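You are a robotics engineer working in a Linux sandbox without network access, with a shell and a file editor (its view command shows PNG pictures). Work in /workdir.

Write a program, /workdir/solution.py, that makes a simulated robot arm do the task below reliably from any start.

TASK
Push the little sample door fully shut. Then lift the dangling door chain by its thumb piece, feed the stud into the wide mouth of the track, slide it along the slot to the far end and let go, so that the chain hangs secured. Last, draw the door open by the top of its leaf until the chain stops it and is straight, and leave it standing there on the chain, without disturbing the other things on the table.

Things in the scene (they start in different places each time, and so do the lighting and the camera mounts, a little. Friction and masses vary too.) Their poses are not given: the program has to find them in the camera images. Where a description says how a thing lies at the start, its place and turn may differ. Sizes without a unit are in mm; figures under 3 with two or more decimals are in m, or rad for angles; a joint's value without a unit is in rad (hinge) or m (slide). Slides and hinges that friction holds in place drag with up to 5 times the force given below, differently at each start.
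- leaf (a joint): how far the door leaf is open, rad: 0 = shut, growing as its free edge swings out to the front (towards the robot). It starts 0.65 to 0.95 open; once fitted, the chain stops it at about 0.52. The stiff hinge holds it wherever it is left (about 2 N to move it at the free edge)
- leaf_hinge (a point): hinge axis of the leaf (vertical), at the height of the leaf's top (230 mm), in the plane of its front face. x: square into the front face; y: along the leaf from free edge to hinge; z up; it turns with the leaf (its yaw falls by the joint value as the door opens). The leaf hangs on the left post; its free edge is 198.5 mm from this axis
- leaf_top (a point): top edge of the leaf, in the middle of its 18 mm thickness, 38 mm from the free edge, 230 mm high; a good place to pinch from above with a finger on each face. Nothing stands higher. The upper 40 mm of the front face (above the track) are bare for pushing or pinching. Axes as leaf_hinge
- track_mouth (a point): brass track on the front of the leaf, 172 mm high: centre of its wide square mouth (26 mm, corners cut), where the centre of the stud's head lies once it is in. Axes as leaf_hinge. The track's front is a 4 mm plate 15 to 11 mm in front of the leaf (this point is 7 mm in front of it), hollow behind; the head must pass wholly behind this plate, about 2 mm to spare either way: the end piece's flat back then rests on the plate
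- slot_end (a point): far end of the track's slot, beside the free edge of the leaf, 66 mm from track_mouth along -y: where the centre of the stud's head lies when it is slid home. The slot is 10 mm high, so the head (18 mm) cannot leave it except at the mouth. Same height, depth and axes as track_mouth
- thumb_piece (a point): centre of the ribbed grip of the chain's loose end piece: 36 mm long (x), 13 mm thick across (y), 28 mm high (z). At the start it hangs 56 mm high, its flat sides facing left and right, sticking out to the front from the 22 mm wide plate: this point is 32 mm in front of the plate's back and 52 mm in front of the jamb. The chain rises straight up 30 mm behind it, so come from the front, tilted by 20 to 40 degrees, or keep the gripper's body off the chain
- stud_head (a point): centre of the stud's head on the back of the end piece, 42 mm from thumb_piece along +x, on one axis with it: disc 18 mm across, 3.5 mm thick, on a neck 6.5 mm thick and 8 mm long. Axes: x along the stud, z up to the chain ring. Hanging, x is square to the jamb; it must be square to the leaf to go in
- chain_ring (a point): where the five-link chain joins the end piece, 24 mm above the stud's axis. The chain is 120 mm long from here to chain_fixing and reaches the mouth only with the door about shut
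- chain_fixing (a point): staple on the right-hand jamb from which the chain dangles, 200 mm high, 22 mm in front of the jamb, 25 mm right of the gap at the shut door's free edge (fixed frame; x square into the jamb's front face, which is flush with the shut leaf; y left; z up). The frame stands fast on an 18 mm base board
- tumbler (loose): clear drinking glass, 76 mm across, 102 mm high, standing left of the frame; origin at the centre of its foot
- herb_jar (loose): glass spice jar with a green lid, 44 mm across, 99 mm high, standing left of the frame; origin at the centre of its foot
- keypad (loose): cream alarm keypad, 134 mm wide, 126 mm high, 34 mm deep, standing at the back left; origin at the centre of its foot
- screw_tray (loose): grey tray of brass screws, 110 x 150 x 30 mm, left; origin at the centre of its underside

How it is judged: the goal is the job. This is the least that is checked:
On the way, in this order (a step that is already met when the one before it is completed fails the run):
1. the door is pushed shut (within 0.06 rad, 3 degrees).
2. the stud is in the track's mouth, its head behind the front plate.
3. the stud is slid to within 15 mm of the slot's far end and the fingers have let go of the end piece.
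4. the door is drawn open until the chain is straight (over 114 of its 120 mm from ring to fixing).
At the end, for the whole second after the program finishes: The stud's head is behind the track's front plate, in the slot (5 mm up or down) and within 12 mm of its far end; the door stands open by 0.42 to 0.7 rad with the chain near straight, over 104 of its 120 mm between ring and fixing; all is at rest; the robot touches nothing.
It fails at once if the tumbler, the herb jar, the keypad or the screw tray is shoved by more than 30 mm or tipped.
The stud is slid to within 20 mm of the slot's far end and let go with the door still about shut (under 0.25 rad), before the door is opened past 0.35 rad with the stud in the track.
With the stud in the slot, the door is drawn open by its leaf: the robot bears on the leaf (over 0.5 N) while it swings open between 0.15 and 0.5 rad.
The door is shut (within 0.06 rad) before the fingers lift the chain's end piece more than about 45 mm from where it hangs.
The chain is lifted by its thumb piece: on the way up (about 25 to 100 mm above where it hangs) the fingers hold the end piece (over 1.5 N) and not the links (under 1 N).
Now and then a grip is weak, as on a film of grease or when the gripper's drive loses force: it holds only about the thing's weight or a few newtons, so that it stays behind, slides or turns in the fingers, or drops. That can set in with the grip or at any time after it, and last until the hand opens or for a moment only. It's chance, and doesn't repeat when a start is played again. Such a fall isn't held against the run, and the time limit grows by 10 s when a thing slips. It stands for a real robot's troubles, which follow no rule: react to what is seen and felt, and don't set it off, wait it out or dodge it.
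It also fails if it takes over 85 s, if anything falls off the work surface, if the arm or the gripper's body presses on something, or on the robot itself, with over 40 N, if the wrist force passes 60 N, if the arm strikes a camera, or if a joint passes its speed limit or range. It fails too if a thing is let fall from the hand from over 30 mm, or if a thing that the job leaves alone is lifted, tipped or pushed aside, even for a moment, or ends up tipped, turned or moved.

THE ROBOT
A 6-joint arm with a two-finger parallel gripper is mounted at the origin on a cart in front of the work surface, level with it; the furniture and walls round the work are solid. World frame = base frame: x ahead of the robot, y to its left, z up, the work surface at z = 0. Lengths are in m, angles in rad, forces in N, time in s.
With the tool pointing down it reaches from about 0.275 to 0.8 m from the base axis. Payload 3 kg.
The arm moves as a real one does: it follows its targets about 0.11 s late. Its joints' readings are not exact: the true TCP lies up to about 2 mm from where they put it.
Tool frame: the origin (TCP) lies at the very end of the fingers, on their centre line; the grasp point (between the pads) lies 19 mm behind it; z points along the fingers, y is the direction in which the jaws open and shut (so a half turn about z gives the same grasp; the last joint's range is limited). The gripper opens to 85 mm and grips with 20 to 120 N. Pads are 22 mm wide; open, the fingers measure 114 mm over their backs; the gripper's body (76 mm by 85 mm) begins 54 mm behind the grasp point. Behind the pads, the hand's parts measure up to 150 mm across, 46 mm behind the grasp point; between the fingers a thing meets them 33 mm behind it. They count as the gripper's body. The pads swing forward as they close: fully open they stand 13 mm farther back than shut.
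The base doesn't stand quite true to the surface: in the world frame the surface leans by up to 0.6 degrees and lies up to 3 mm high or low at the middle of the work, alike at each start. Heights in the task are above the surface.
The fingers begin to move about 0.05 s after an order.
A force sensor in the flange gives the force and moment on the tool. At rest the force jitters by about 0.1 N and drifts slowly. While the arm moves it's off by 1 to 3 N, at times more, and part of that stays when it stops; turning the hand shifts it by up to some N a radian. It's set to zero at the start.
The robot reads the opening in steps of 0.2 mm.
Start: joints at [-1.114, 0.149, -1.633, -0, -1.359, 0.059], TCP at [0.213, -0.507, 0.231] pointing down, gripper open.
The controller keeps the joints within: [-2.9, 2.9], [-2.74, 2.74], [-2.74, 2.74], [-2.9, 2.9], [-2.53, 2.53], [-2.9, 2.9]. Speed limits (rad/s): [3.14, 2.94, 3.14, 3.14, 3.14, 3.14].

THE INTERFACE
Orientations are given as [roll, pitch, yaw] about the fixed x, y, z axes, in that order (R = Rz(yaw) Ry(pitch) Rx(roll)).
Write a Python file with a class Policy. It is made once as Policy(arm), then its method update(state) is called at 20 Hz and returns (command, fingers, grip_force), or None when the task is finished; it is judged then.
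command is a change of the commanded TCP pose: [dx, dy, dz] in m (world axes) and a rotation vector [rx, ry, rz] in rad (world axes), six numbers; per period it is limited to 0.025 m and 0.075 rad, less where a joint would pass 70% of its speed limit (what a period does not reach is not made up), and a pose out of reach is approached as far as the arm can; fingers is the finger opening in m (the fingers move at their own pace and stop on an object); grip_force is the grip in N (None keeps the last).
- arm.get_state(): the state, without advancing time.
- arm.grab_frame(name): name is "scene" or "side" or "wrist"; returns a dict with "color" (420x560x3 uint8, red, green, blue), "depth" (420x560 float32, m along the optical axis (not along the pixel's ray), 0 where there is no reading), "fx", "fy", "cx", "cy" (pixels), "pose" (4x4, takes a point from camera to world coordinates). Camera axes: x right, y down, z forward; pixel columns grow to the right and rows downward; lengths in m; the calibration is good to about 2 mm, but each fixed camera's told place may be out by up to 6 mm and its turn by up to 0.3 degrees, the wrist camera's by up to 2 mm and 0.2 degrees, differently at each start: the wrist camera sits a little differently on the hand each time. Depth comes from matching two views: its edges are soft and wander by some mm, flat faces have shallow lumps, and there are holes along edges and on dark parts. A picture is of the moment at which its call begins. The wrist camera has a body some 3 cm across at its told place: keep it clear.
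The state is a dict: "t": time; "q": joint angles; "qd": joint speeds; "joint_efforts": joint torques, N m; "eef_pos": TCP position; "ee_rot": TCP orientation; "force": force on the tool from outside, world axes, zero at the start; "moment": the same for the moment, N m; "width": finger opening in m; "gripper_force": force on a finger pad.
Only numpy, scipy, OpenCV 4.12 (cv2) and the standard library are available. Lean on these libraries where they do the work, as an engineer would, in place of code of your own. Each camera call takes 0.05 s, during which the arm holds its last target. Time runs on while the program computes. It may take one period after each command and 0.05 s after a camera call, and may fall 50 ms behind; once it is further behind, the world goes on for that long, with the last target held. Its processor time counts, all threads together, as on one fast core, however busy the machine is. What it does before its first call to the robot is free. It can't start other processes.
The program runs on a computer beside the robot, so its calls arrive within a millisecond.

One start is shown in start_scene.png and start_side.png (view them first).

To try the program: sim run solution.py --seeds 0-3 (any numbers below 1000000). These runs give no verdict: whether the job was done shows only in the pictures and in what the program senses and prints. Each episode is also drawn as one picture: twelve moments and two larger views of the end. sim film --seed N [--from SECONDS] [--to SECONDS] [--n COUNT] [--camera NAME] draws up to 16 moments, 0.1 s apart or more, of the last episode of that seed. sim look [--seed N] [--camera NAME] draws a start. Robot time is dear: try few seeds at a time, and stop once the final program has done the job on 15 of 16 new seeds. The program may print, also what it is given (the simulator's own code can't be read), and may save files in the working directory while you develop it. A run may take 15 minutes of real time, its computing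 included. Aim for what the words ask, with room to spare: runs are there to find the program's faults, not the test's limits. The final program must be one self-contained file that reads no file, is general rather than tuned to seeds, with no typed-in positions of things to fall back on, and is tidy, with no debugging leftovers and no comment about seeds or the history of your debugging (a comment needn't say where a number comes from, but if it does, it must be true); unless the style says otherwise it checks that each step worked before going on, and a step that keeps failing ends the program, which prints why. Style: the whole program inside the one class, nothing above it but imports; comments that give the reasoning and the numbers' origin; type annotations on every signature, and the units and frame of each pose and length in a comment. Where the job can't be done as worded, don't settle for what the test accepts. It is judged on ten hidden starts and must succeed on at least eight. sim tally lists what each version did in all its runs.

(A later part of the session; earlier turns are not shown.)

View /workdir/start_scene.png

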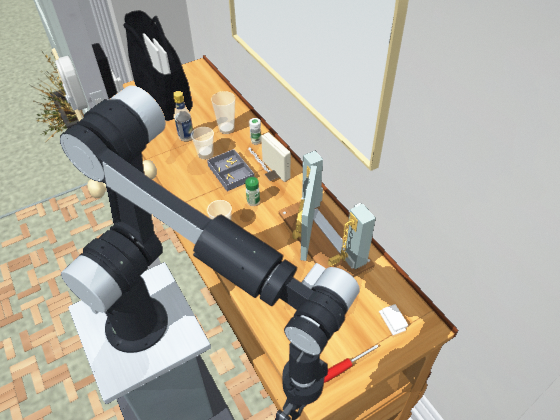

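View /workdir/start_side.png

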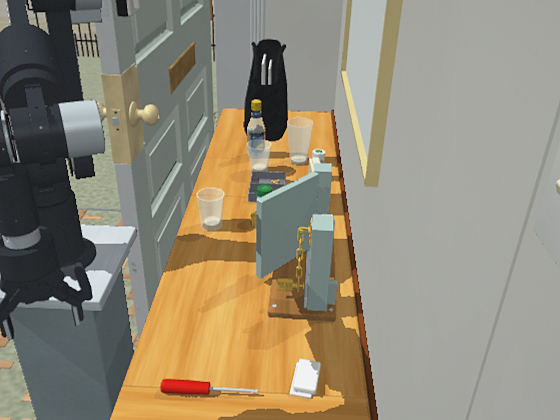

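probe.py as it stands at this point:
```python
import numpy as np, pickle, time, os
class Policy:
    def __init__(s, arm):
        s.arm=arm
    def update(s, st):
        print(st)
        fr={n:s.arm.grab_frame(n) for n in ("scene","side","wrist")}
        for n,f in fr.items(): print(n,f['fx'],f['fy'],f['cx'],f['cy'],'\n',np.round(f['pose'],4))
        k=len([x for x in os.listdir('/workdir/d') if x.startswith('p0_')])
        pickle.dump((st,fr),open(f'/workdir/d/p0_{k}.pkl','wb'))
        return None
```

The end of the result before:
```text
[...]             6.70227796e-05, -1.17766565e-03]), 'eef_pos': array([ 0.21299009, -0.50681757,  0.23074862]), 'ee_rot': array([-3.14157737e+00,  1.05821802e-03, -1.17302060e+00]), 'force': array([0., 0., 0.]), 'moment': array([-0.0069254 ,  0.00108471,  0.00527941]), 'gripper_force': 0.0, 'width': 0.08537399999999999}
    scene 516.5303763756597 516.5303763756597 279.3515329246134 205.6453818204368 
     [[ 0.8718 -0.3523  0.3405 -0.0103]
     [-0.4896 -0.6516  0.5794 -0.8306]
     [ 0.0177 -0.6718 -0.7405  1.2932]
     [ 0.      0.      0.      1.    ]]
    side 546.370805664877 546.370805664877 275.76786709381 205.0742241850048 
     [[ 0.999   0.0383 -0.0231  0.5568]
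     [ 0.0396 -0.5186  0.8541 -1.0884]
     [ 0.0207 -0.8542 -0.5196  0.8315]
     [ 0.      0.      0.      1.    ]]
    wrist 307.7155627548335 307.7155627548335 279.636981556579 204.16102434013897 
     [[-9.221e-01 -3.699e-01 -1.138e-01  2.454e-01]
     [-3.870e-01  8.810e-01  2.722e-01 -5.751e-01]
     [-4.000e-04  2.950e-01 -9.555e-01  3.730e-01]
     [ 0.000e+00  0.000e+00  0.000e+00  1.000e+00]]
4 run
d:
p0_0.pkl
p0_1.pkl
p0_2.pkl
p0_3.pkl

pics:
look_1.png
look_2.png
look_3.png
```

```bash
cd /workdir; cat > u.py <<'E'
import numpy as np, pickle, cv2
from scipy.spatial.transform import Rotation as R
def cloud(f):
    d=f['depth']; v,u=np.indices(d.shape)
    P=np.stack([(u-f['cx'])/f['fx']*d,(v-f['cy'])/f['fy']*d,d],-1)
    return P@f['pose'][:3,:3].T+f['pose'][:3,3], d>0
def ortho(P,C,ax,lo,hi,s,order):
    # ax: (col,row) index
    W=int((hi[0]-lo[0])*s);H=int((hi[1]-lo[1])*s)
    im=np.full((H,W,3),40,np.uint8)
    o=np.argsort(order)
    c=((P[o,ax[0]]-lo[0])*s).astype(int); r=H-1-((P[o,ax[1]]-lo[1])*s).astype(int)
    k=(c>=0)&(c<W-1)&(r>=0)&(r<H-1)
    for a in (0,1):
      for b in (0,1): im[r[k]+a,c[k]+b]=C[o][k][:,::-1]
    return im
E
cat > a.py <<'E'
from u import *
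ims=[]
for k in range(4):
    st,fr=pickle.load(open(f'd/p0_{k}.pkl','rb'))
    T=np.eye(4);T[:3,:3]=R.from_euler('xyz',st['ee_rot']).as_matrix();T[:3,3]=st['eef_pos']
    print(np.round(np.linalg.inv(T)@fr['wrist']['pose'],4))
    row=[]
    for n in ('scene','side'):
        P,m=cloud(fr[n]);C=fr[n]['color'];m&=(P[...,2]<0.3)&(P[...,2]>0.03)
        row.append(ortho(P[m],C[m],(0,1),(0.3,-0.45),(0.8,0.35),800,P[m][:,2]))
    ims.append(np.vstack(row))
cv2.imwrite('o.png',np.hstack(ims))
E
python3 a.py
```

View /workdir/o.png

```text
[[-3.000e-04 -9.558e-01 -2.940e-01  7.530e-02]
 [ 1.000e+00 -2.000e-04 -5.000e-04 -3.400e-03]
 [ 4.000e-04 -2.940e-01  9.558e-01 -1.424e-01]
 [ 0.000e+00  0.000e+00  0.000e+00  1.000e+00]]
[[-3.000e-04 -9.558e-01 -2.940e-01  7.530e-02]
 [ 1.000e+00 -2.000e-04 -5.000e-04 -3.400e-03]
 [ 4.000e-04 -2.940e-01  9.558e-01 -1.424e-01]
 [ 0.000e+00  0.000e+00  0.000e+00  1.000e+00]]
[[-3.000e-04 -9.558e-01 -2.940e-01  7.530e-02]
 [ 1.000e+00 -2.000e-04 -5.000e-04 -3.400e-03]
 [ 4.000e-04 -2.940e-01  9.558e-01 -1.424e-01]
 [ 0.000e+00  0.000e+00  0.000e+00  1.000e+00]]
[[-3.000e-04 -9.558e-01 -2.940e-01  7.530e-02]
 [ 1.000e+00 -2.000e-04 -5.000e-04 -3.400e-03]
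 [ 4.000e-04 -2.940e-01  9.558e-01 -1.424e-01]
 [ 0.000e+00  0.000e+00  0.000e+00  1.000e+00]]
```

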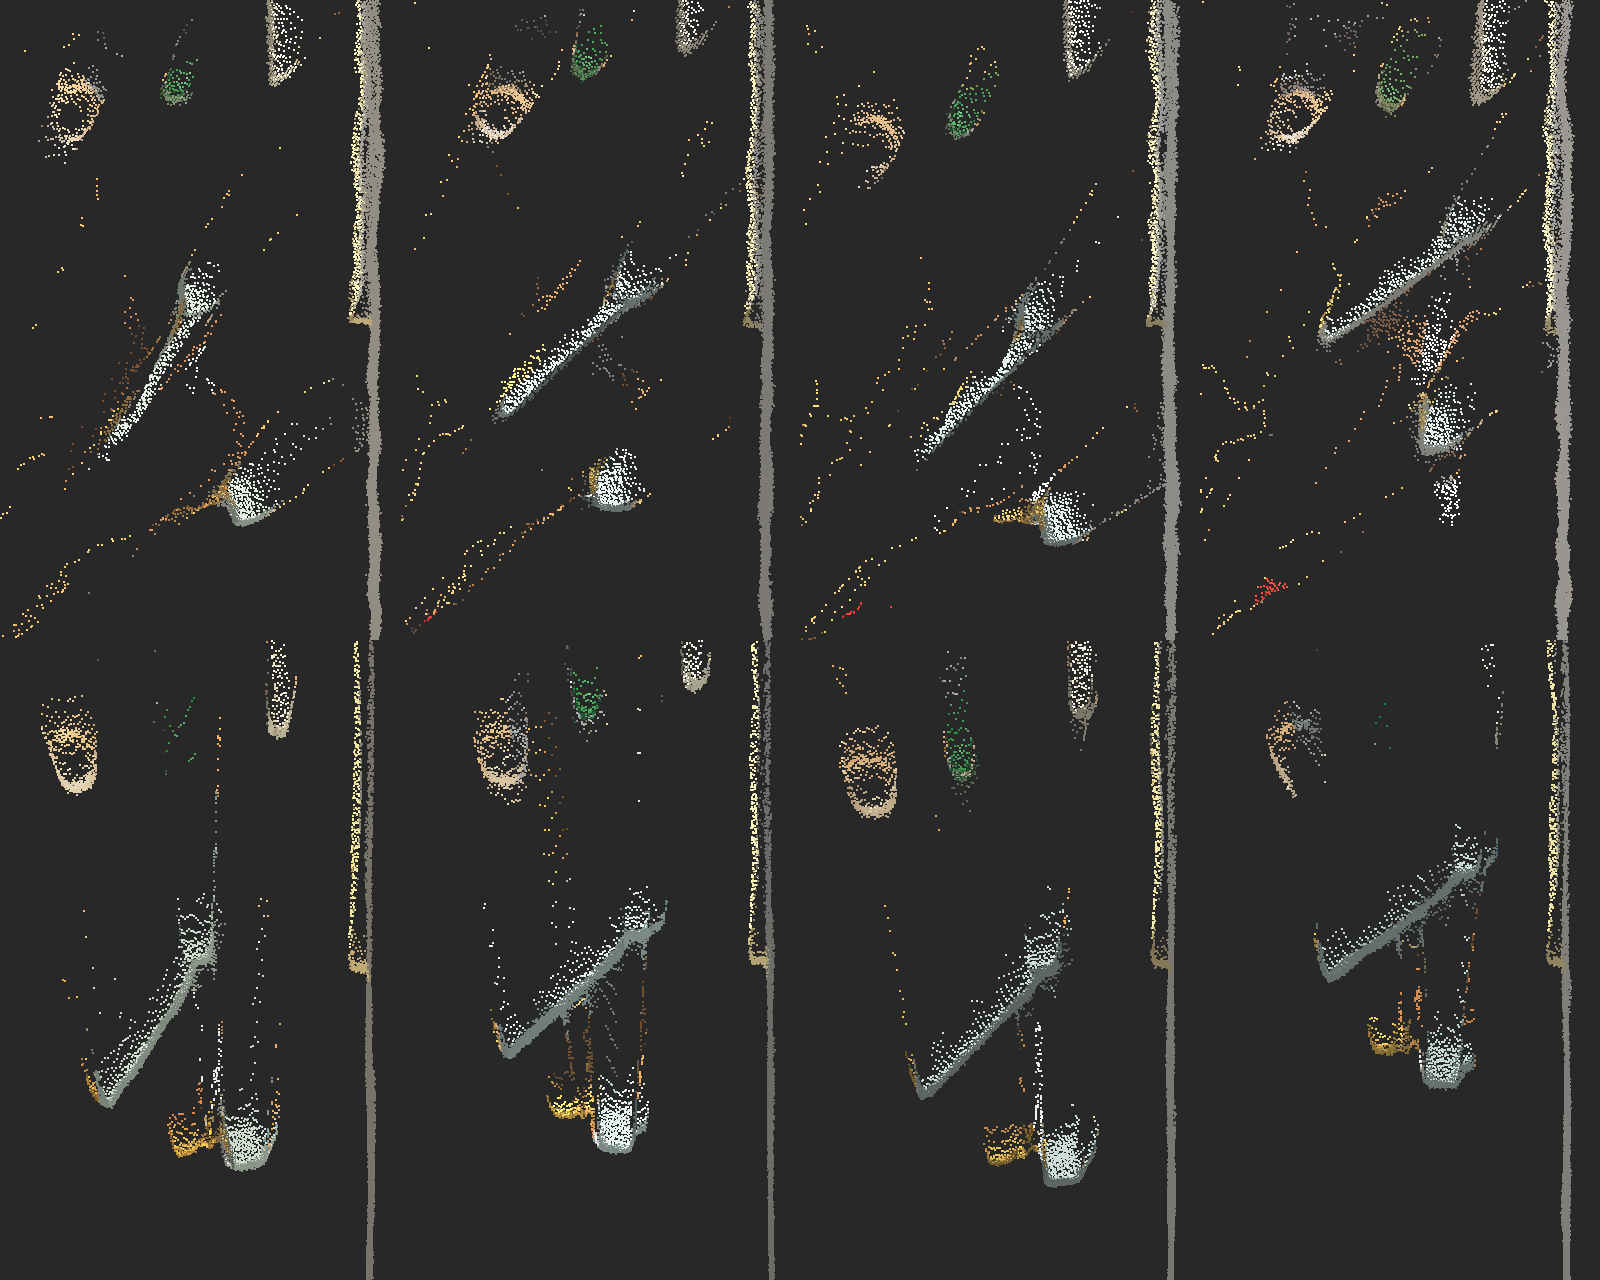

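```bash
cd /workdir; cat > probe.py <<'E'
import numpy as np, pickle, time, os
from scipy.spatial.transform import Rotation as R
def ori(tilt,yaw): return R.from_euler('z',yaw)*R.from_euler('y',-tilt)*R.from_euler('x',np.pi)
class Policy:
    def __init__(s, arm):
        s.arm=arm; s.g=s.run(); s.log=[]; s.fr=[]; s.w=0.085
    def update(s, st):
        s.st=st; s.log.append(st)
        return next(s.g,None)
    def move(s,p,r,T):
        p0,r0=s.p,s.r; n=int(T*20); rv=(r*r0.inv()).as_rotvec(); p=np.array(p)
        for i in range(1,n+1):
            u=i/n; u=u*u*(3-2*u)
            pn=p0+u*(p-p0); rn=R.from_rotvec(u*rv)*r0
            c=np.r_[pn-s.p,(rn*s.r.inv()).as_rotvec()]; s.p,s.r=pn,rn
            yield c,s.w,40
        for i in range(8): yield np.zeros(6),s.w,40
        print(np.round(s.st['eef_pos']-s.p,4),np.round(s.st['q'],2),np.round(s.st['force'],2))
        s.fr.append((s.st,s.arm.grab_frame('wrist')))
    def run(s):
        s.p=s.st['eef_pos']; s.r=R.from_euler('xyz',s.st['ee_rot'])
        yield from s.move([0.3,-0.42,0.33],ori(0,-0.8),1.5)
        yield from s.move([0.50,-0.15,0.33],ori(0.2,0),2)
        s.fr.append((s.st,s.arm.grab_frame('side')));s.fr.append((s.st,s.arm.grab_frame('scene')))
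        yield from s.move([0.42,-0.15,0.30],ori(0.5,0.2),1.5)
        s.w=0.013
        yield from s.move([0.45,-0.31,0.28],ori(0.6,0.2),1.5)
        s.w=0.04
        yield from s.move([0.45,-0.31,0.14],ori(0.5,0.2),1.5)
        pickle.dump((s.log,s.fr),open('/workdir/d/p1.pkl','wb'))
E
sim run probe.py --seeds 0; cat > a.py <<'E'
from u import *
log,fr=pickle.load(open('d/p1.pkl','rb'))
ims=[]
for st,f in fr[1:]:
    d=cv2.applyColorMap(np.clip(f['depth']*500,0,255).astype(np.uint8),cv2.COLORMAP_TURBO)
    ims.append(np.vstack([f['color'][...,::-1],d]))
cv2.imwrite('o.png',np.hstack([ims[i] for i in (0,3,4,5)]))
cv2.imwrite('o2.png',np.hstack([ims[i] for i in (1,2)]))
E
python3 a.py
```

View /workdir/o.png

```text
seed 0: ran (11.65 s)
  peaks (forces smoothed over 0.04 s; joint_speed as a share of its limit): {'wrist_N': 0.69, 'joint_speed': 0.16}
  printed:
    [ 0.0001 -0.0001  0.0004] [-0.89  0.03 -1.56  0.   -1.55 -0.09] [-1.82  0.59 -0.92]
    [-0.0001 -0.0001  0.0005] [-0.26 -0.12 -1.71  0.05 -1.35 -0.27] [-5.55 -2.02 -1.53]
    [ 0.0003 -0.0001  0.0009] [-0.5  -0.5  -2.1   0.34 -1.16 -0.78] [-4.76 -2.57 -2.71]
    [ 0.0002 -0.0006  0.0005] [-0.85 -0.14 -1.88  0.57 -1.14 -1.22] [-5.34 -2.64 -1.83]
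    [ 0.0001 -0.0003  0.0005] [-0.79  0.02 -1.99  0.53 -0.91 -1.28] [-5.66 -3.3  -1.61]
seed 0 drawn, picture: /workdir/pics/film_5_0.png
1 run
```

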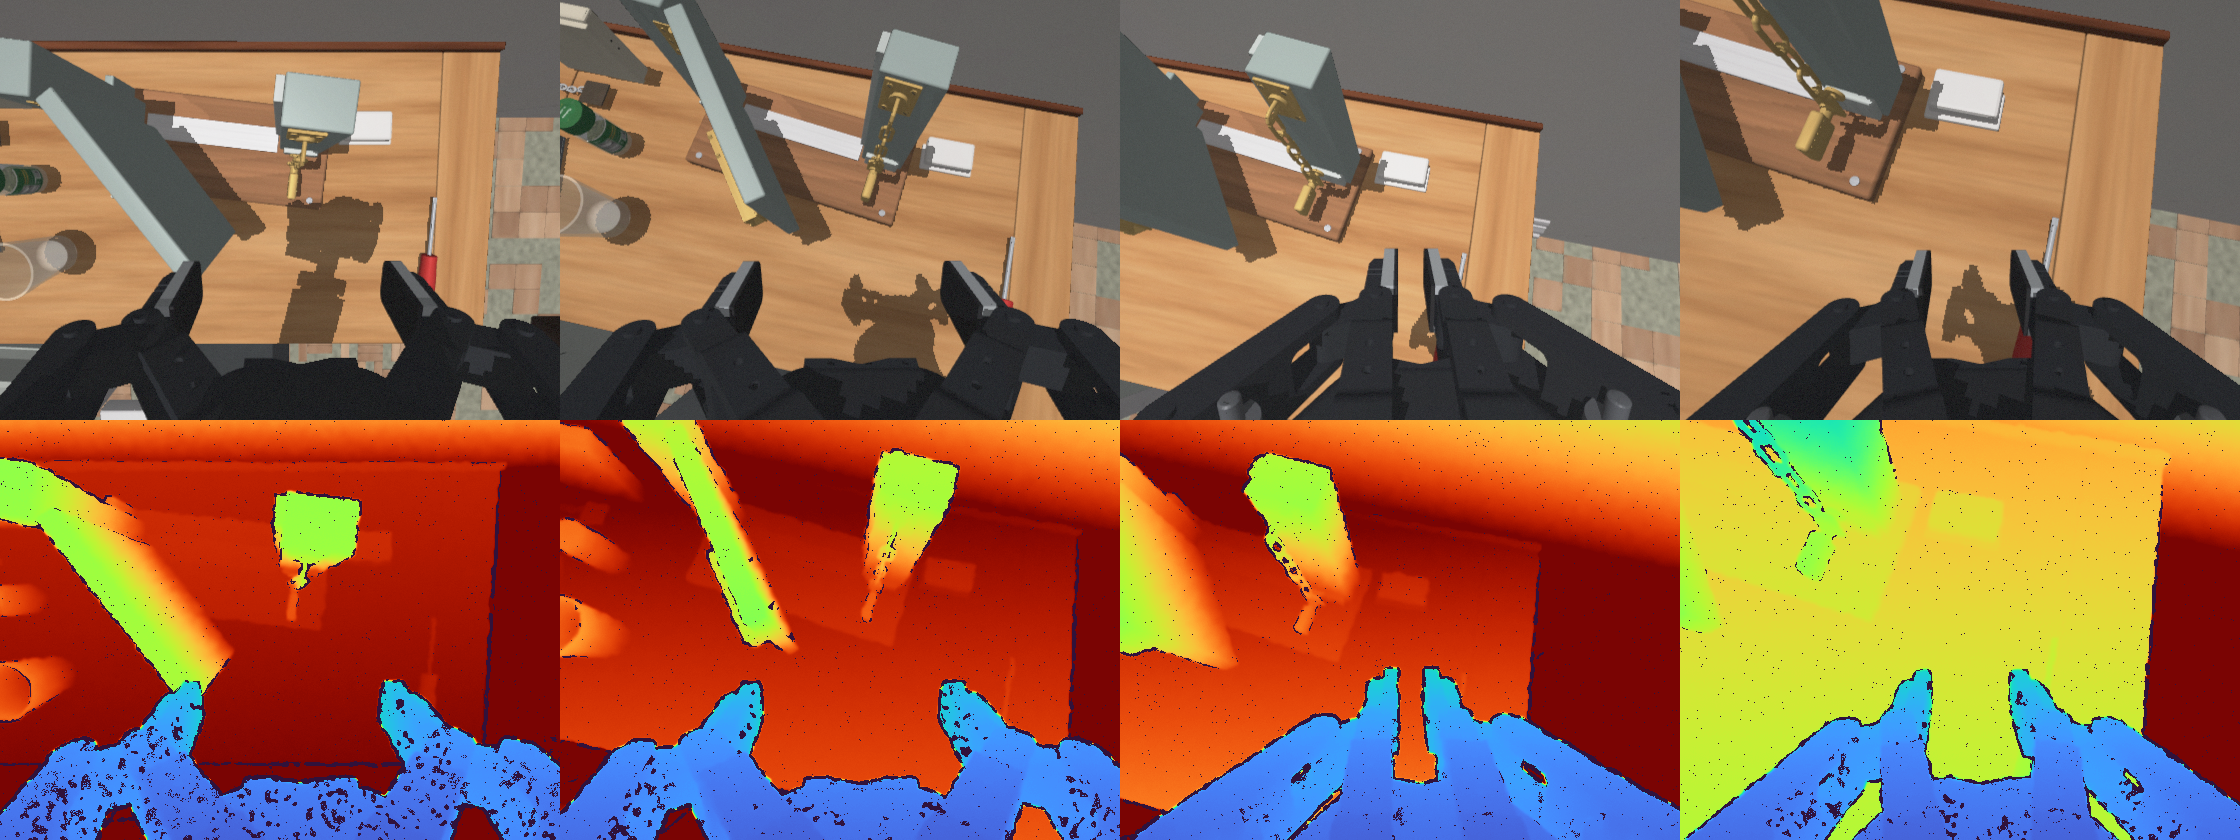

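```bash
cd /workdir; cat > kin.py <<'E'
from u import *
from scipy.optimize import least_squares
def rot(a,q): return R.from_euler(a,q).as_matrix()
def fk(q,p):
    d1,a2,a3,d4,off,d6,a1,o6=p
    M=rot('z',q[0]);x=np.array([0,0,d1])+M@[a1,off,0]; pts=[x]
    M=M@rot('y',q[1]); x=x+M@[0,0,a2]; pts.append(x)
    M=M@rot('y',-q[2]); x=x+M@[a3,0,d4]; pts.append(x)
    M=M@rot('z',q[3])@rot('y',-q[4]); x=x+M@[0,o6,d6]
    M=M@rot('z',q[5]+np.pi)
    return x,M,pts
if __name__=='__main__':
    log,fr=pickle.load(open('d/p1.pkl','rb'))
    L=log[::4]
    r=least_squares(lambda p:np.concatenate([fk(s['q'],p)[0]-s['eef_pos'] for s in L]),[.3,.4,0,.4,0,.3,0,0])
    print(r.x.round(4),np.abs(r.fun).max())
    for s in L[::10]: print(R.from_matrix(fk(s['q'],r.x)[1].T@R.from_euler('xyz',s['ee_rot']).as_matrix()).as_rotvec().round(3))
E
python3 kin.py
cat > a.py <<'E'
from u import *
log,fr=pickle.load(open('d/p1.pkl','rb'))
ims=[]
for i in (1,4,5):
    f=fr[i][1];P,m=cloud(f);C=f['color'];m&=(P[...,2]<0.26)&(P[...,2]>0.03)
    a=ortho(P[m],C[m],(0,1),(0.4,-0.33),(0.68,0.05),2000,P[m][:,2])
    b=ortho(P[m],C[m],(0,2),(0.4,0),(0.68,0.25),2000,-P[m][:,1])
    ims.append(np.vstack([a,b]))
cv2.imwrite('o.png',np.hstack(ims))
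E
python3 a.py
```

View /workdir/o.png

```text
[ 0.283   0.3768 -0.      0.5043  0.0181  0.3186  0.     -0.0504] 1.6745041464538701e-10
[-0.  0. -0.]
[ 0.  0. -0.]
[ 0. -0. -0.]
[-0.  0. -0.]
[-0.  0. -0.]
[-0.  0. -0.]
```

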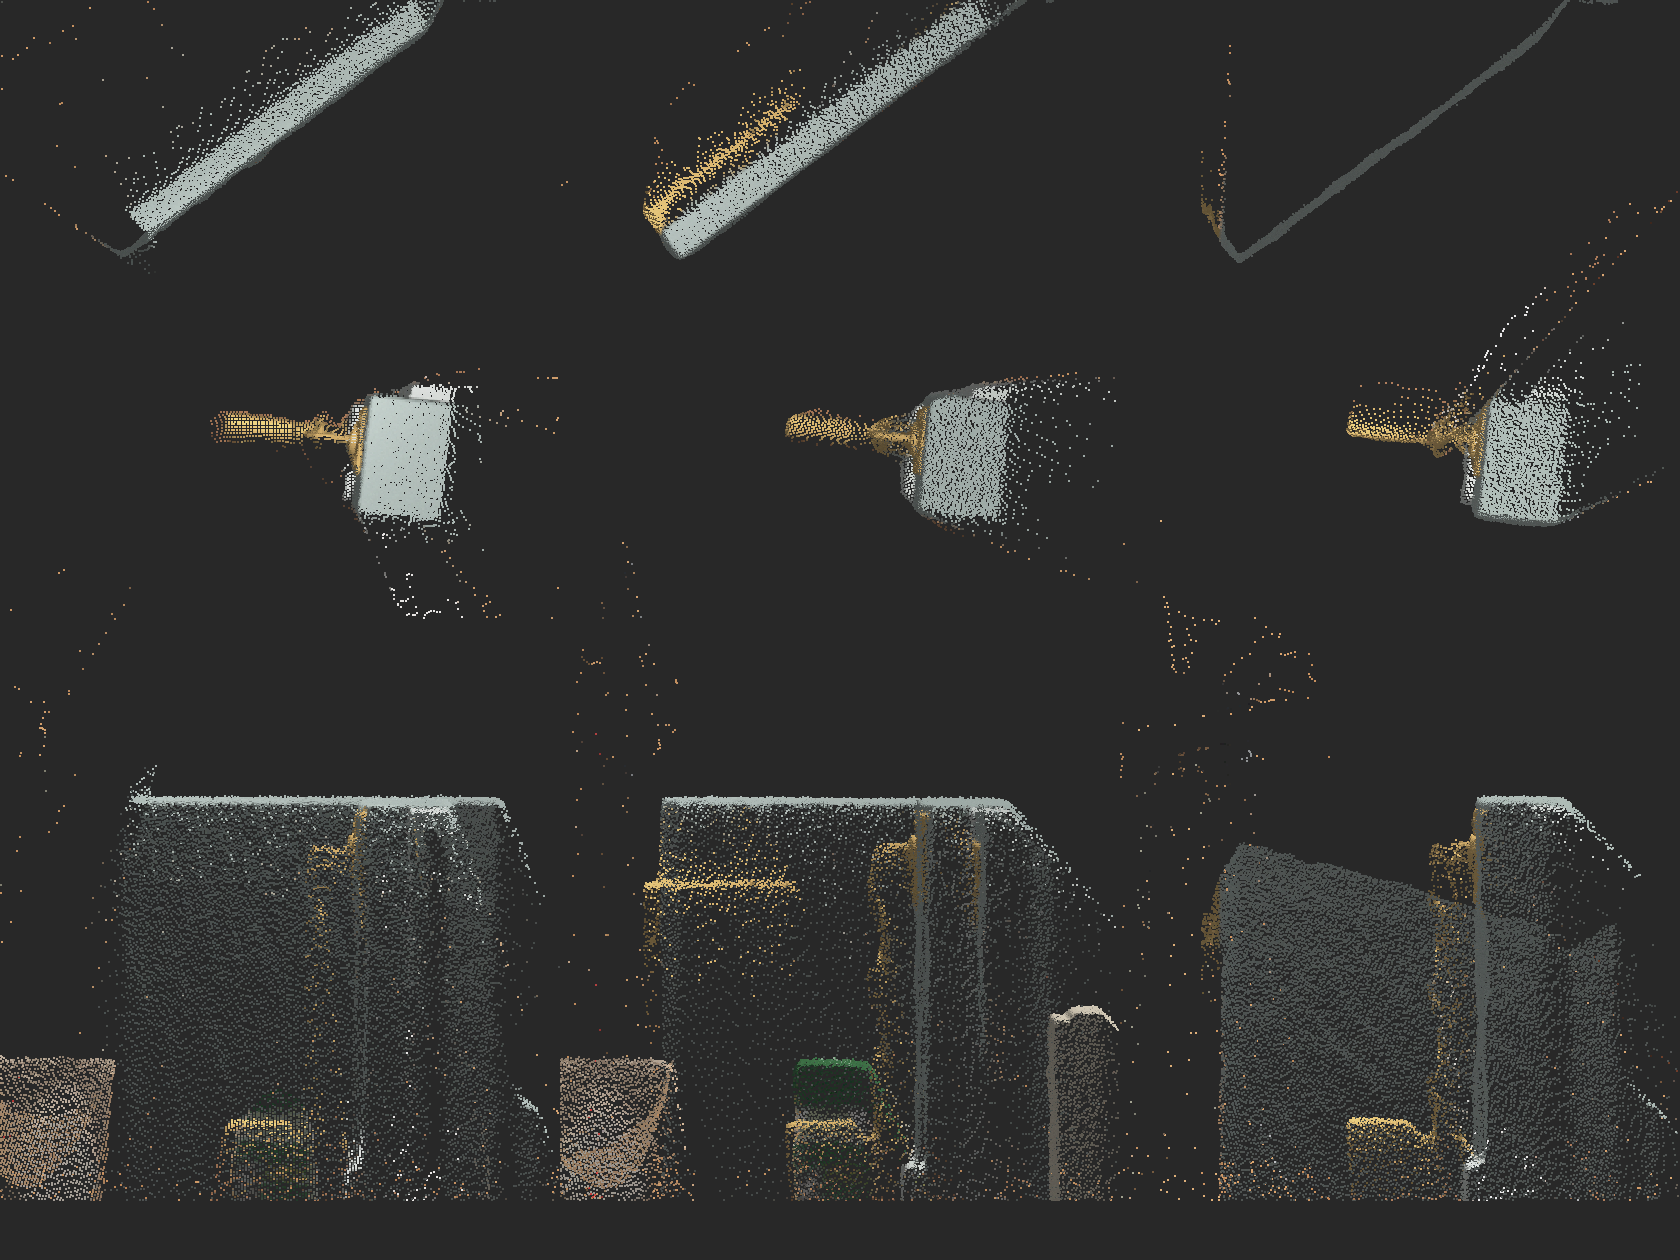

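```bash
cd /workdir; cat > a.py <<'E'
from kin import *
p=[0.283,0.3768,0,0.5043,0.0181,0.3186,0,-0.0504]
def ori(tilt,yaw): return R.from_euler('z',yaw)*R.from_euler('y',-tilt)*R.from_euler('x',np.pi)
def ik(x,r):
    f=lambda q:np.r_[fk(q,p)[0]-x,R.from_matrix(fk(q,p)[1]@r.as_matrix().T).as_rotvec()*.3]
    s=least_squares(f,[-.4,0,-1.9,0,-1,-.3]);return s.x,s.cost
for t in (.5,.7,.9):
  for x in ([.47,-.25,.04],[.58,-.15,.04],[.47,-.1,.16],[.58,-.05,.16],[.36,-.1,.21],[.40,-.1,.28]):
    for yaw in (-.2,.3):
        q,c=ik(np.array(x),ori(t,yaw));print(t,x,yaw,q.round(2),round(c,6),fk(q,p)[2][2].round(2))
log,fr=pickle.load(open('d/p1.pkl','rb'))
for i,(a,b,c,d) in ((4,(20,230,110,410)),(6,(40,180,80,230))):
    cv2.imwrite(f'o{i}.png',cv2.resize(fr[i][1]['color'][a:b,c:d,::-1],None,fx=5,fy=5,interpolation=cv2.INTER_CUBIC))
E
python3 a.py
```

View /workdir/o4.png

View /workdir/pics/film_5_0.png

```text
0.5 [0.47, -0.25, 0.04] -0.2 [-0.53  0.04 -2.23  0.39 -0.42 -0.65] 0.0 [ 0.35 -0.19  0.33]
0.5 [0.47, -0.25, 0.04] 0.3 [-0.69  0.16 -2.08  0.65 -0.72 -1.44] 0.0 [ 0.36 -0.28  0.34]
0.5 [0.58, -0.15, 0.04] -0.2 [-0.2   0.18 -2.11 -0.   -0.35  0.  ] 0.0 [ 0.44 -0.07  0.32]
0.5 [0.58, -0.15, 0.04] 0.3 [-0.37  0.25 -1.98  0.57 -0.59 -1.1 ] 0.0 [ 0.46 -0.16  0.34]
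0.5 [0.47, -0.1, 0.16] -0.2 [-0.12 -0.38 -2.35 -0.06 -0.67  0.12] 0.0 [ 0.32 -0.02  0.44]
0.5 [0.47, -0.1, 0.16] 0.3 [-0.34 -0.29 -2.24  0.4  -0.82 -0.86] 0.0 [ 0.35 -0.1   0.46]
0.5 [0.58, -0.05, 0.16] -0.2 [ 0.03 -0.07 -2.1  -0.19 -0.62  0.35] 0.0 [0.42 0.03 0.43]
0.5 [0.58, -0.05, 0.16] 0.3 [-0.15 -0.03 -2.02  0.32 -0.72 -0.65] 0.0 [ 0.45 -0.05  0.45]
0.5 [0.36, -0.1, 0.21] -0.2 [-0.17 -0.85 -2.51 -0.02 -0.99  0.03] 0.0 [ 0.22 -0.02  0.49]
0.5 [0.36, -0.1, 0.21] 0.3 [-0.49 -0.69 -2.39  0.39 -1.11 -0.9 ] 0.0 [ 0.24 -0.11  0.51]
0.5 [0.4, -0.1, 0.28] -0.2 [-0.15 -0.71 -2.3  -0.03 -1.05  0.06] 0.0 [ 0.26 -0.02  0.56]
0.5 [0.4, -0.1, 0.28] 0.3 [-0.42 -0.6  -2.2   0.35 -1.17 -0.8 ] 0.0 [ 0.27 -0.1   0.58]
0.7 [0.47, -0.25, 0.04] -0.2 [-0.64  0.   -2.32  1.04 -0.32 -1.36] 0.0 [ 0.31 -0.21  0.32]
0.7 [0.47, -0.25, 0.04] 0.3 [-0.83  0.18 -2.12  0.99 -0.77 -1.85] 0.0 [ 0.31 -0.31  0.31]
0.7 [0.58, -0.15, 0.04] -0.2 [-0.2   0.14 -2.26 -0.02 -0.04  0.02] 0.0 [ 0.39 -0.06  0.28]
0.7 [0.58, -0.15, 0.04] 0.3 [-0.48  0.24 -2.06  1.03 -0.56 -1.61] 0.0 [ 0.42 -0.2   0.32]
0.7 [0.47, -0.1, 0.16] -0.2 [-0.1  -0.52 -2.53 -0.15 -0.44  0.21] 0.0 [ 0.27 -0.01  0.4 ]
0.7 [0.47, -0.1, 0.16] 0.3 [-0.47 -0.36 -2.34  0.72 -0.75 -1.2 ] 0.0 [ 0.3  -0.13  0.43]
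0.7 [0.58, -0.05, 0.16] -0.2 [ 0.05 -0.16 -2.3  -0.47 -0.36  0.63] 0.0 [0.36 0.04 0.38]
0.7 [0.58, -0.05, 0.16] 0.3 [-0.22 -0.1  -2.14  0.64 -0.57 -0.98] 0.0 [ 0.41 -0.07  0.43]
0.7 [0.36, -0.1, 0.21] -0.2 [-0.17 -1.11 -2.68 -0.03 -0.88  0.05] 0.0 [ 0.17 -0.01  0.45]
0.7 [0.36, -0.1, 0.21] 0.3 [-0.68 -0.79 -2.49  0.64 -1.1  -1.18] 0.0 [ 0.19 -0.13  0.48]
0.7 [0.4, -0.1, 0.28] -0.2 [-0.13 -0.92 -2.47 -0.06 -0.89  0.09] 0.0 [ 0.21 -0.01  0.52]
0.7 [0.4, -0.1, 0.28] 0.3 [-0.57 -0.71 -2.31  0.58 -1.11 -1.02] 0.0 [ 0.23 -0.13  0.55]
0.9 [0.47, -0.25, 0.04] -0.2 [-0.68  0.06 -2.57 -0.87  0.49  0.5 ] 0.0 [ 0.22 -0.15  0.22]
0.9 [0.47, -0.25, 0.04] 0.3 [-0.96  0.26 -2.15  1.27 -0.9  -2.2 ] 0.0 [ 0.26 -0.34  0.27]
0.9 [0.58, -0.15, 0.04] -0.2 [-0.2   0.17 -2.37  0.    0.3  -0.  ] 0.0 [ 0.35 -0.05  0.24]
0.9 [0.58, -0.15, 0.04] 0.3 [-0.61  0.28 -2.12  1.47 -0.67 -2.12] 0.0 [ 0.37 -0.24  0.27]
0.9 [0.47, -0.1, 0.16] -0.2 [-0.1  -0.62 -2.71 -0.46 -0.17  0.52] 0.0 [ 0.22 -0.    0.34]
0.9 [0.47, -0.1, 0.16] 0.3 [-0.63 -0.36 -2.43  1.09 -0.78 -1.63] 0.0 [ 0.26 -0.17  0.4 ]
0.9 [0.58, -0.05, 0.16] -0.2 [-0.13 -0.21 -2.49 -2.11 -0.06  2.15] 0.0 [ 0.3  -0.02  0.32]
0.9 [0.58, -0.05, 0.16] 0.3 [-0.34 -0.12 -2.23  1.15 -0.54 -1.52] 0.0 [ 0.37 -0.11  0.4 ]
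0.9 [0.36, -0.1, 0.21] -0.2 [-0.15 -1.47 -2.87 -0.05 -0.84  0.06] 0.0 [ 0.12 -0.    0.41]
0.9 [0.36, -0.1, 0.21] 0.3 [-0.9  -0.83 -2.58  0.92 -1.17 -1.48] 0.0 [ 0.15 -0.16  0.45]
0.9 [0.4, -0.1, 0.28] -0.2 [-0.12 -1.14 -2.65 -0.1  -0.74  0.12] 0.0 [ 0.16 -0.    0.47]
0.9 [0.4, -0.1, 0.28] 0.3 [-0.76 -0.77 -2.42  0.86 -1.13 -1.29] 0.0 [ 0.19 -0.15  0.52]
```

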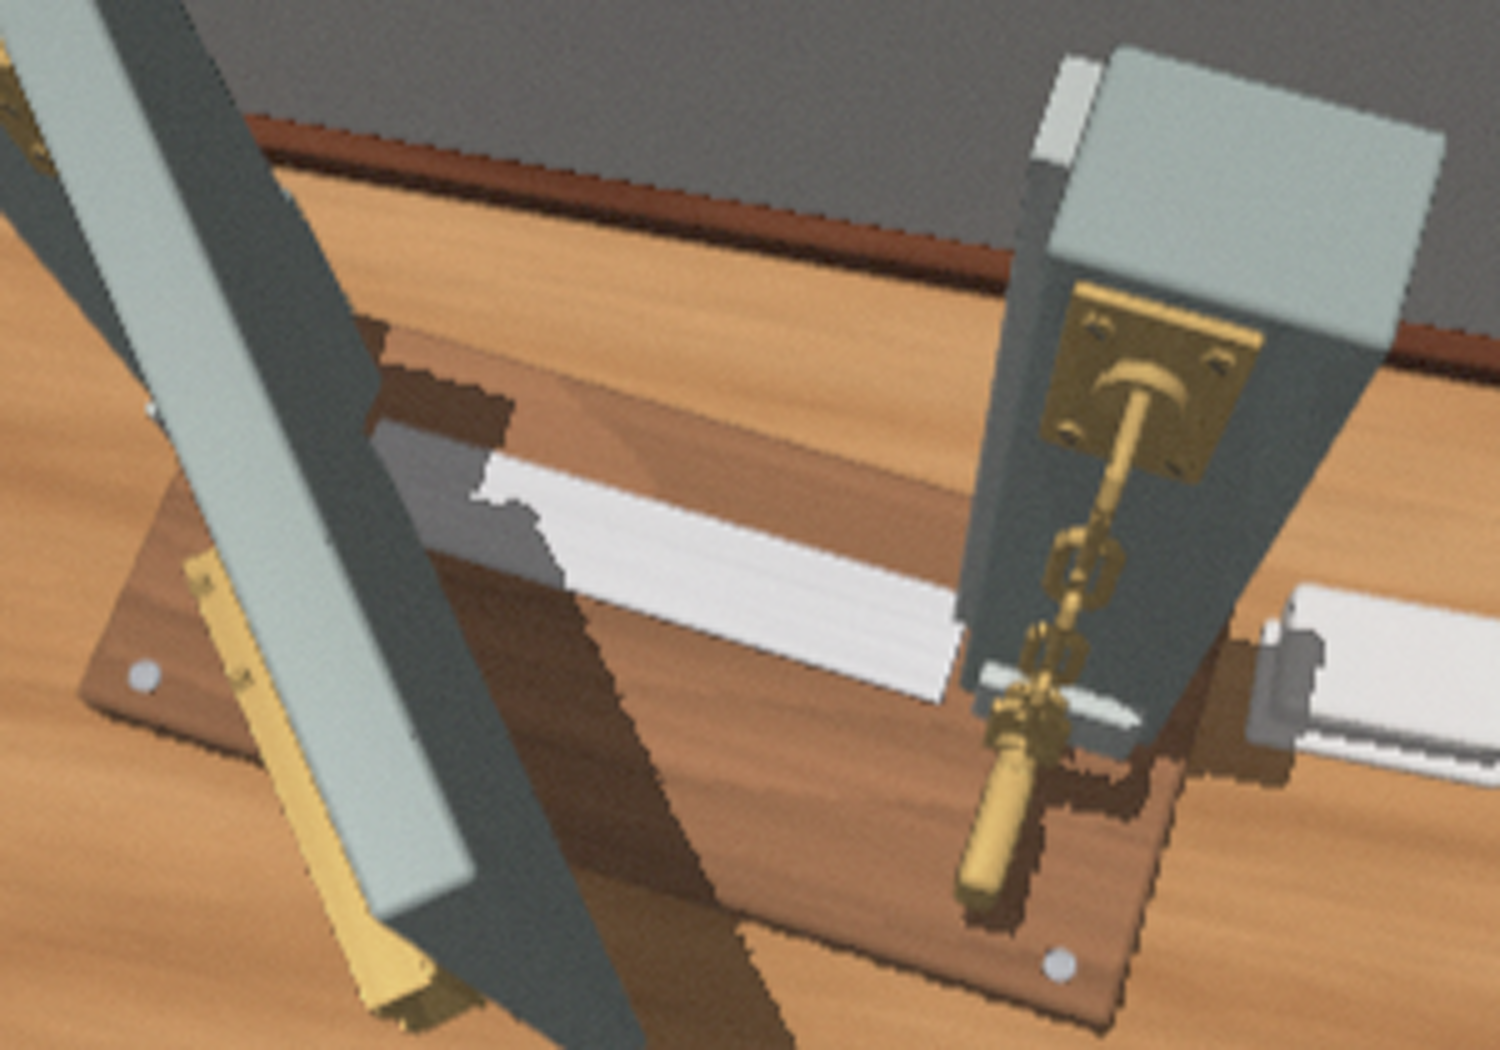

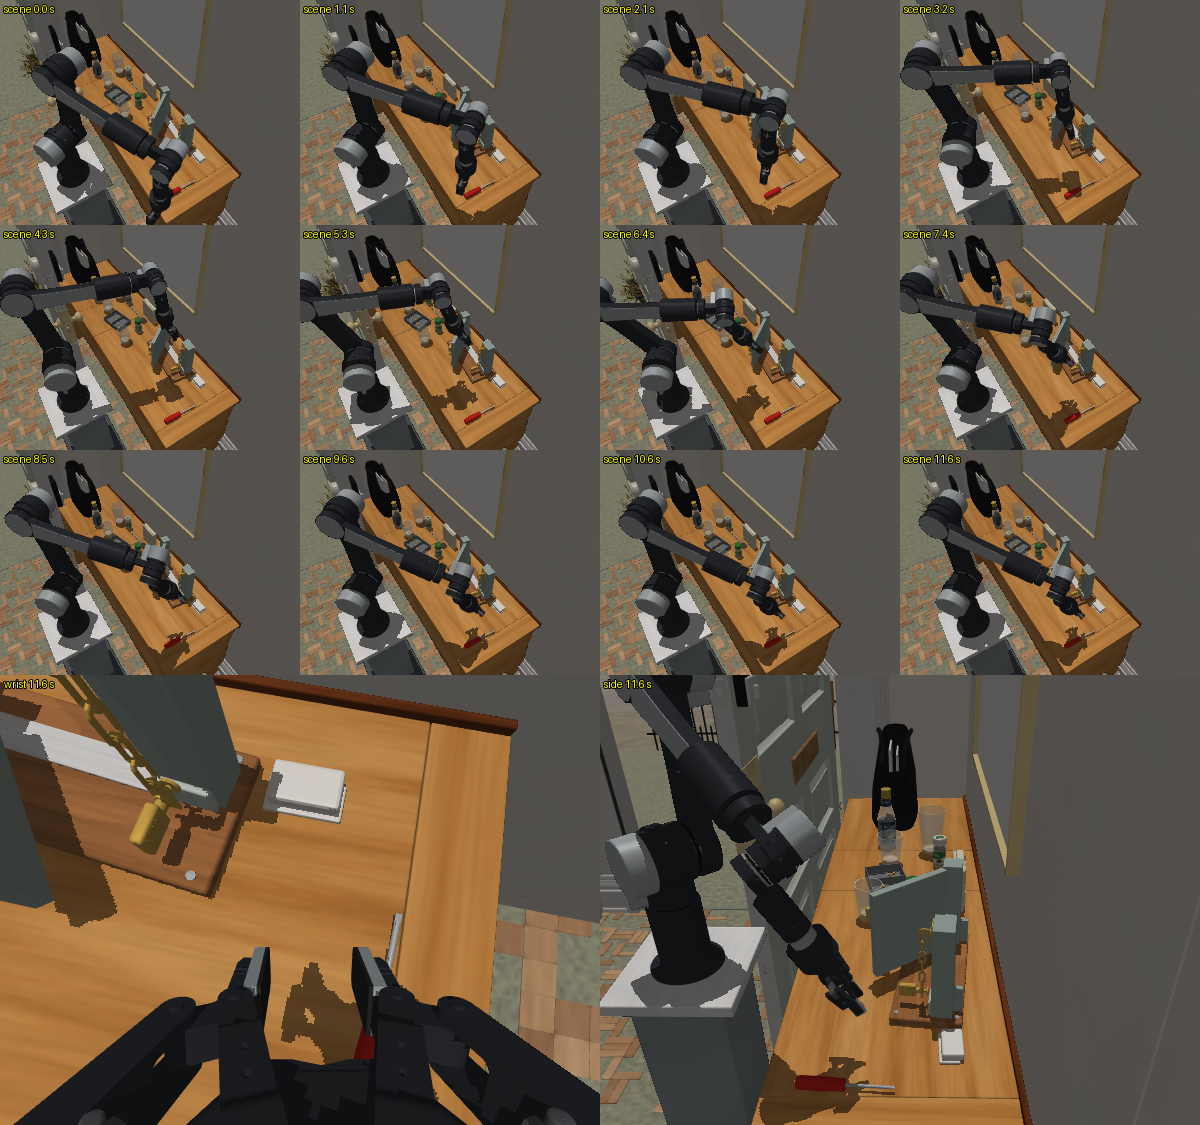

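```bash
cd /workdir; cat > a.py <<'E'
from u import *
from scipy.optimize import least_squares
log,fr=pickle.load(open('d/p1.pkl','rb'))
def box(p,lo,hi):
    lo=np.array(lo);hi=np.array(hi);d=np.abs(p-(lo+hi)/2)-(hi-lo)/2
    return np.linalg.norm(np.maximum(d,0),axis=1)+np.minimum(d.max(1),0)
Ps=[];Cs=[]
for i in (1,4,5,6):
    f=fr[i][1];P,m=cloud(f);C=f['color'];m&=(P[...,2]<0.24)&(P[...,2]>0.03)&(P[...,0]<.7)&(P[...,0]>.44)&(P[...,1]<.13)&(f['depth']>.18)
    Ps.append(P[m]);Cs.append(C[m])
P=np.vstack(Ps);C=np.vstack(Cs)
k=(C[:,2].astype(int)>=C[:,0]-3)
Q=P[k][::8]
def loc(v,Q): return R.from_euler('xyz',[v[5],v[6],v[3]]).inv().apply(Q-v[:3])
def res(v):
    p=loc(v,Q);l=R.from_euler('z',v[4]).apply(p)
    return np.minimum.reduce([np.abs(box(l,[0,-.1985,0],[.018,0,.23])),np.abs(box(p,[0,v[7],0],[v[9],v[8],.23])),np.abs(box(p,[0,v[10],0],[v[9],v[11],.23]))])*1000
v=[.61,.05,0,-.1,.85,0,0,-.26,-.2,.04,0.002,.04]
for fs in (5,1): v=least_squares(res,v,loss='cauchy',f_scale=fs,x_scale=.01).x;print(v.round(4),np.median(res(v)))
p=loc(v,P)
a=ortho(p,C,(1,0),(-.3,-.2),(.1,.08),4000,p[:,2]);b=ortho(p,C,(1,2),(-.3,0),(.1,.25),4000,-p[:,0])
cv2.imwrite('o.png',np.vstack([a,b])[:,::-1])
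E
python3 a.py
```

View /workdir/o.png

```text
[ 6.063e-01  5.400e-02 -5.000e-04 -1.131e-01  8.105e-01 -1.000e-03
  4.700e-03 -2.635e-01 -1.976e-01  5.460e-02  1.800e-03  5.430e-02] 0.6190316272157523
[ 6.065e-01  5.400e-02 -5.000e-04 -1.122e-01  8.116e-01 -7.000e-04
  3.400e-03 -2.636e-01 -1.975e-01  5.640e-02  1.900e-03  5.040e-02] 0.5994721575558557
```

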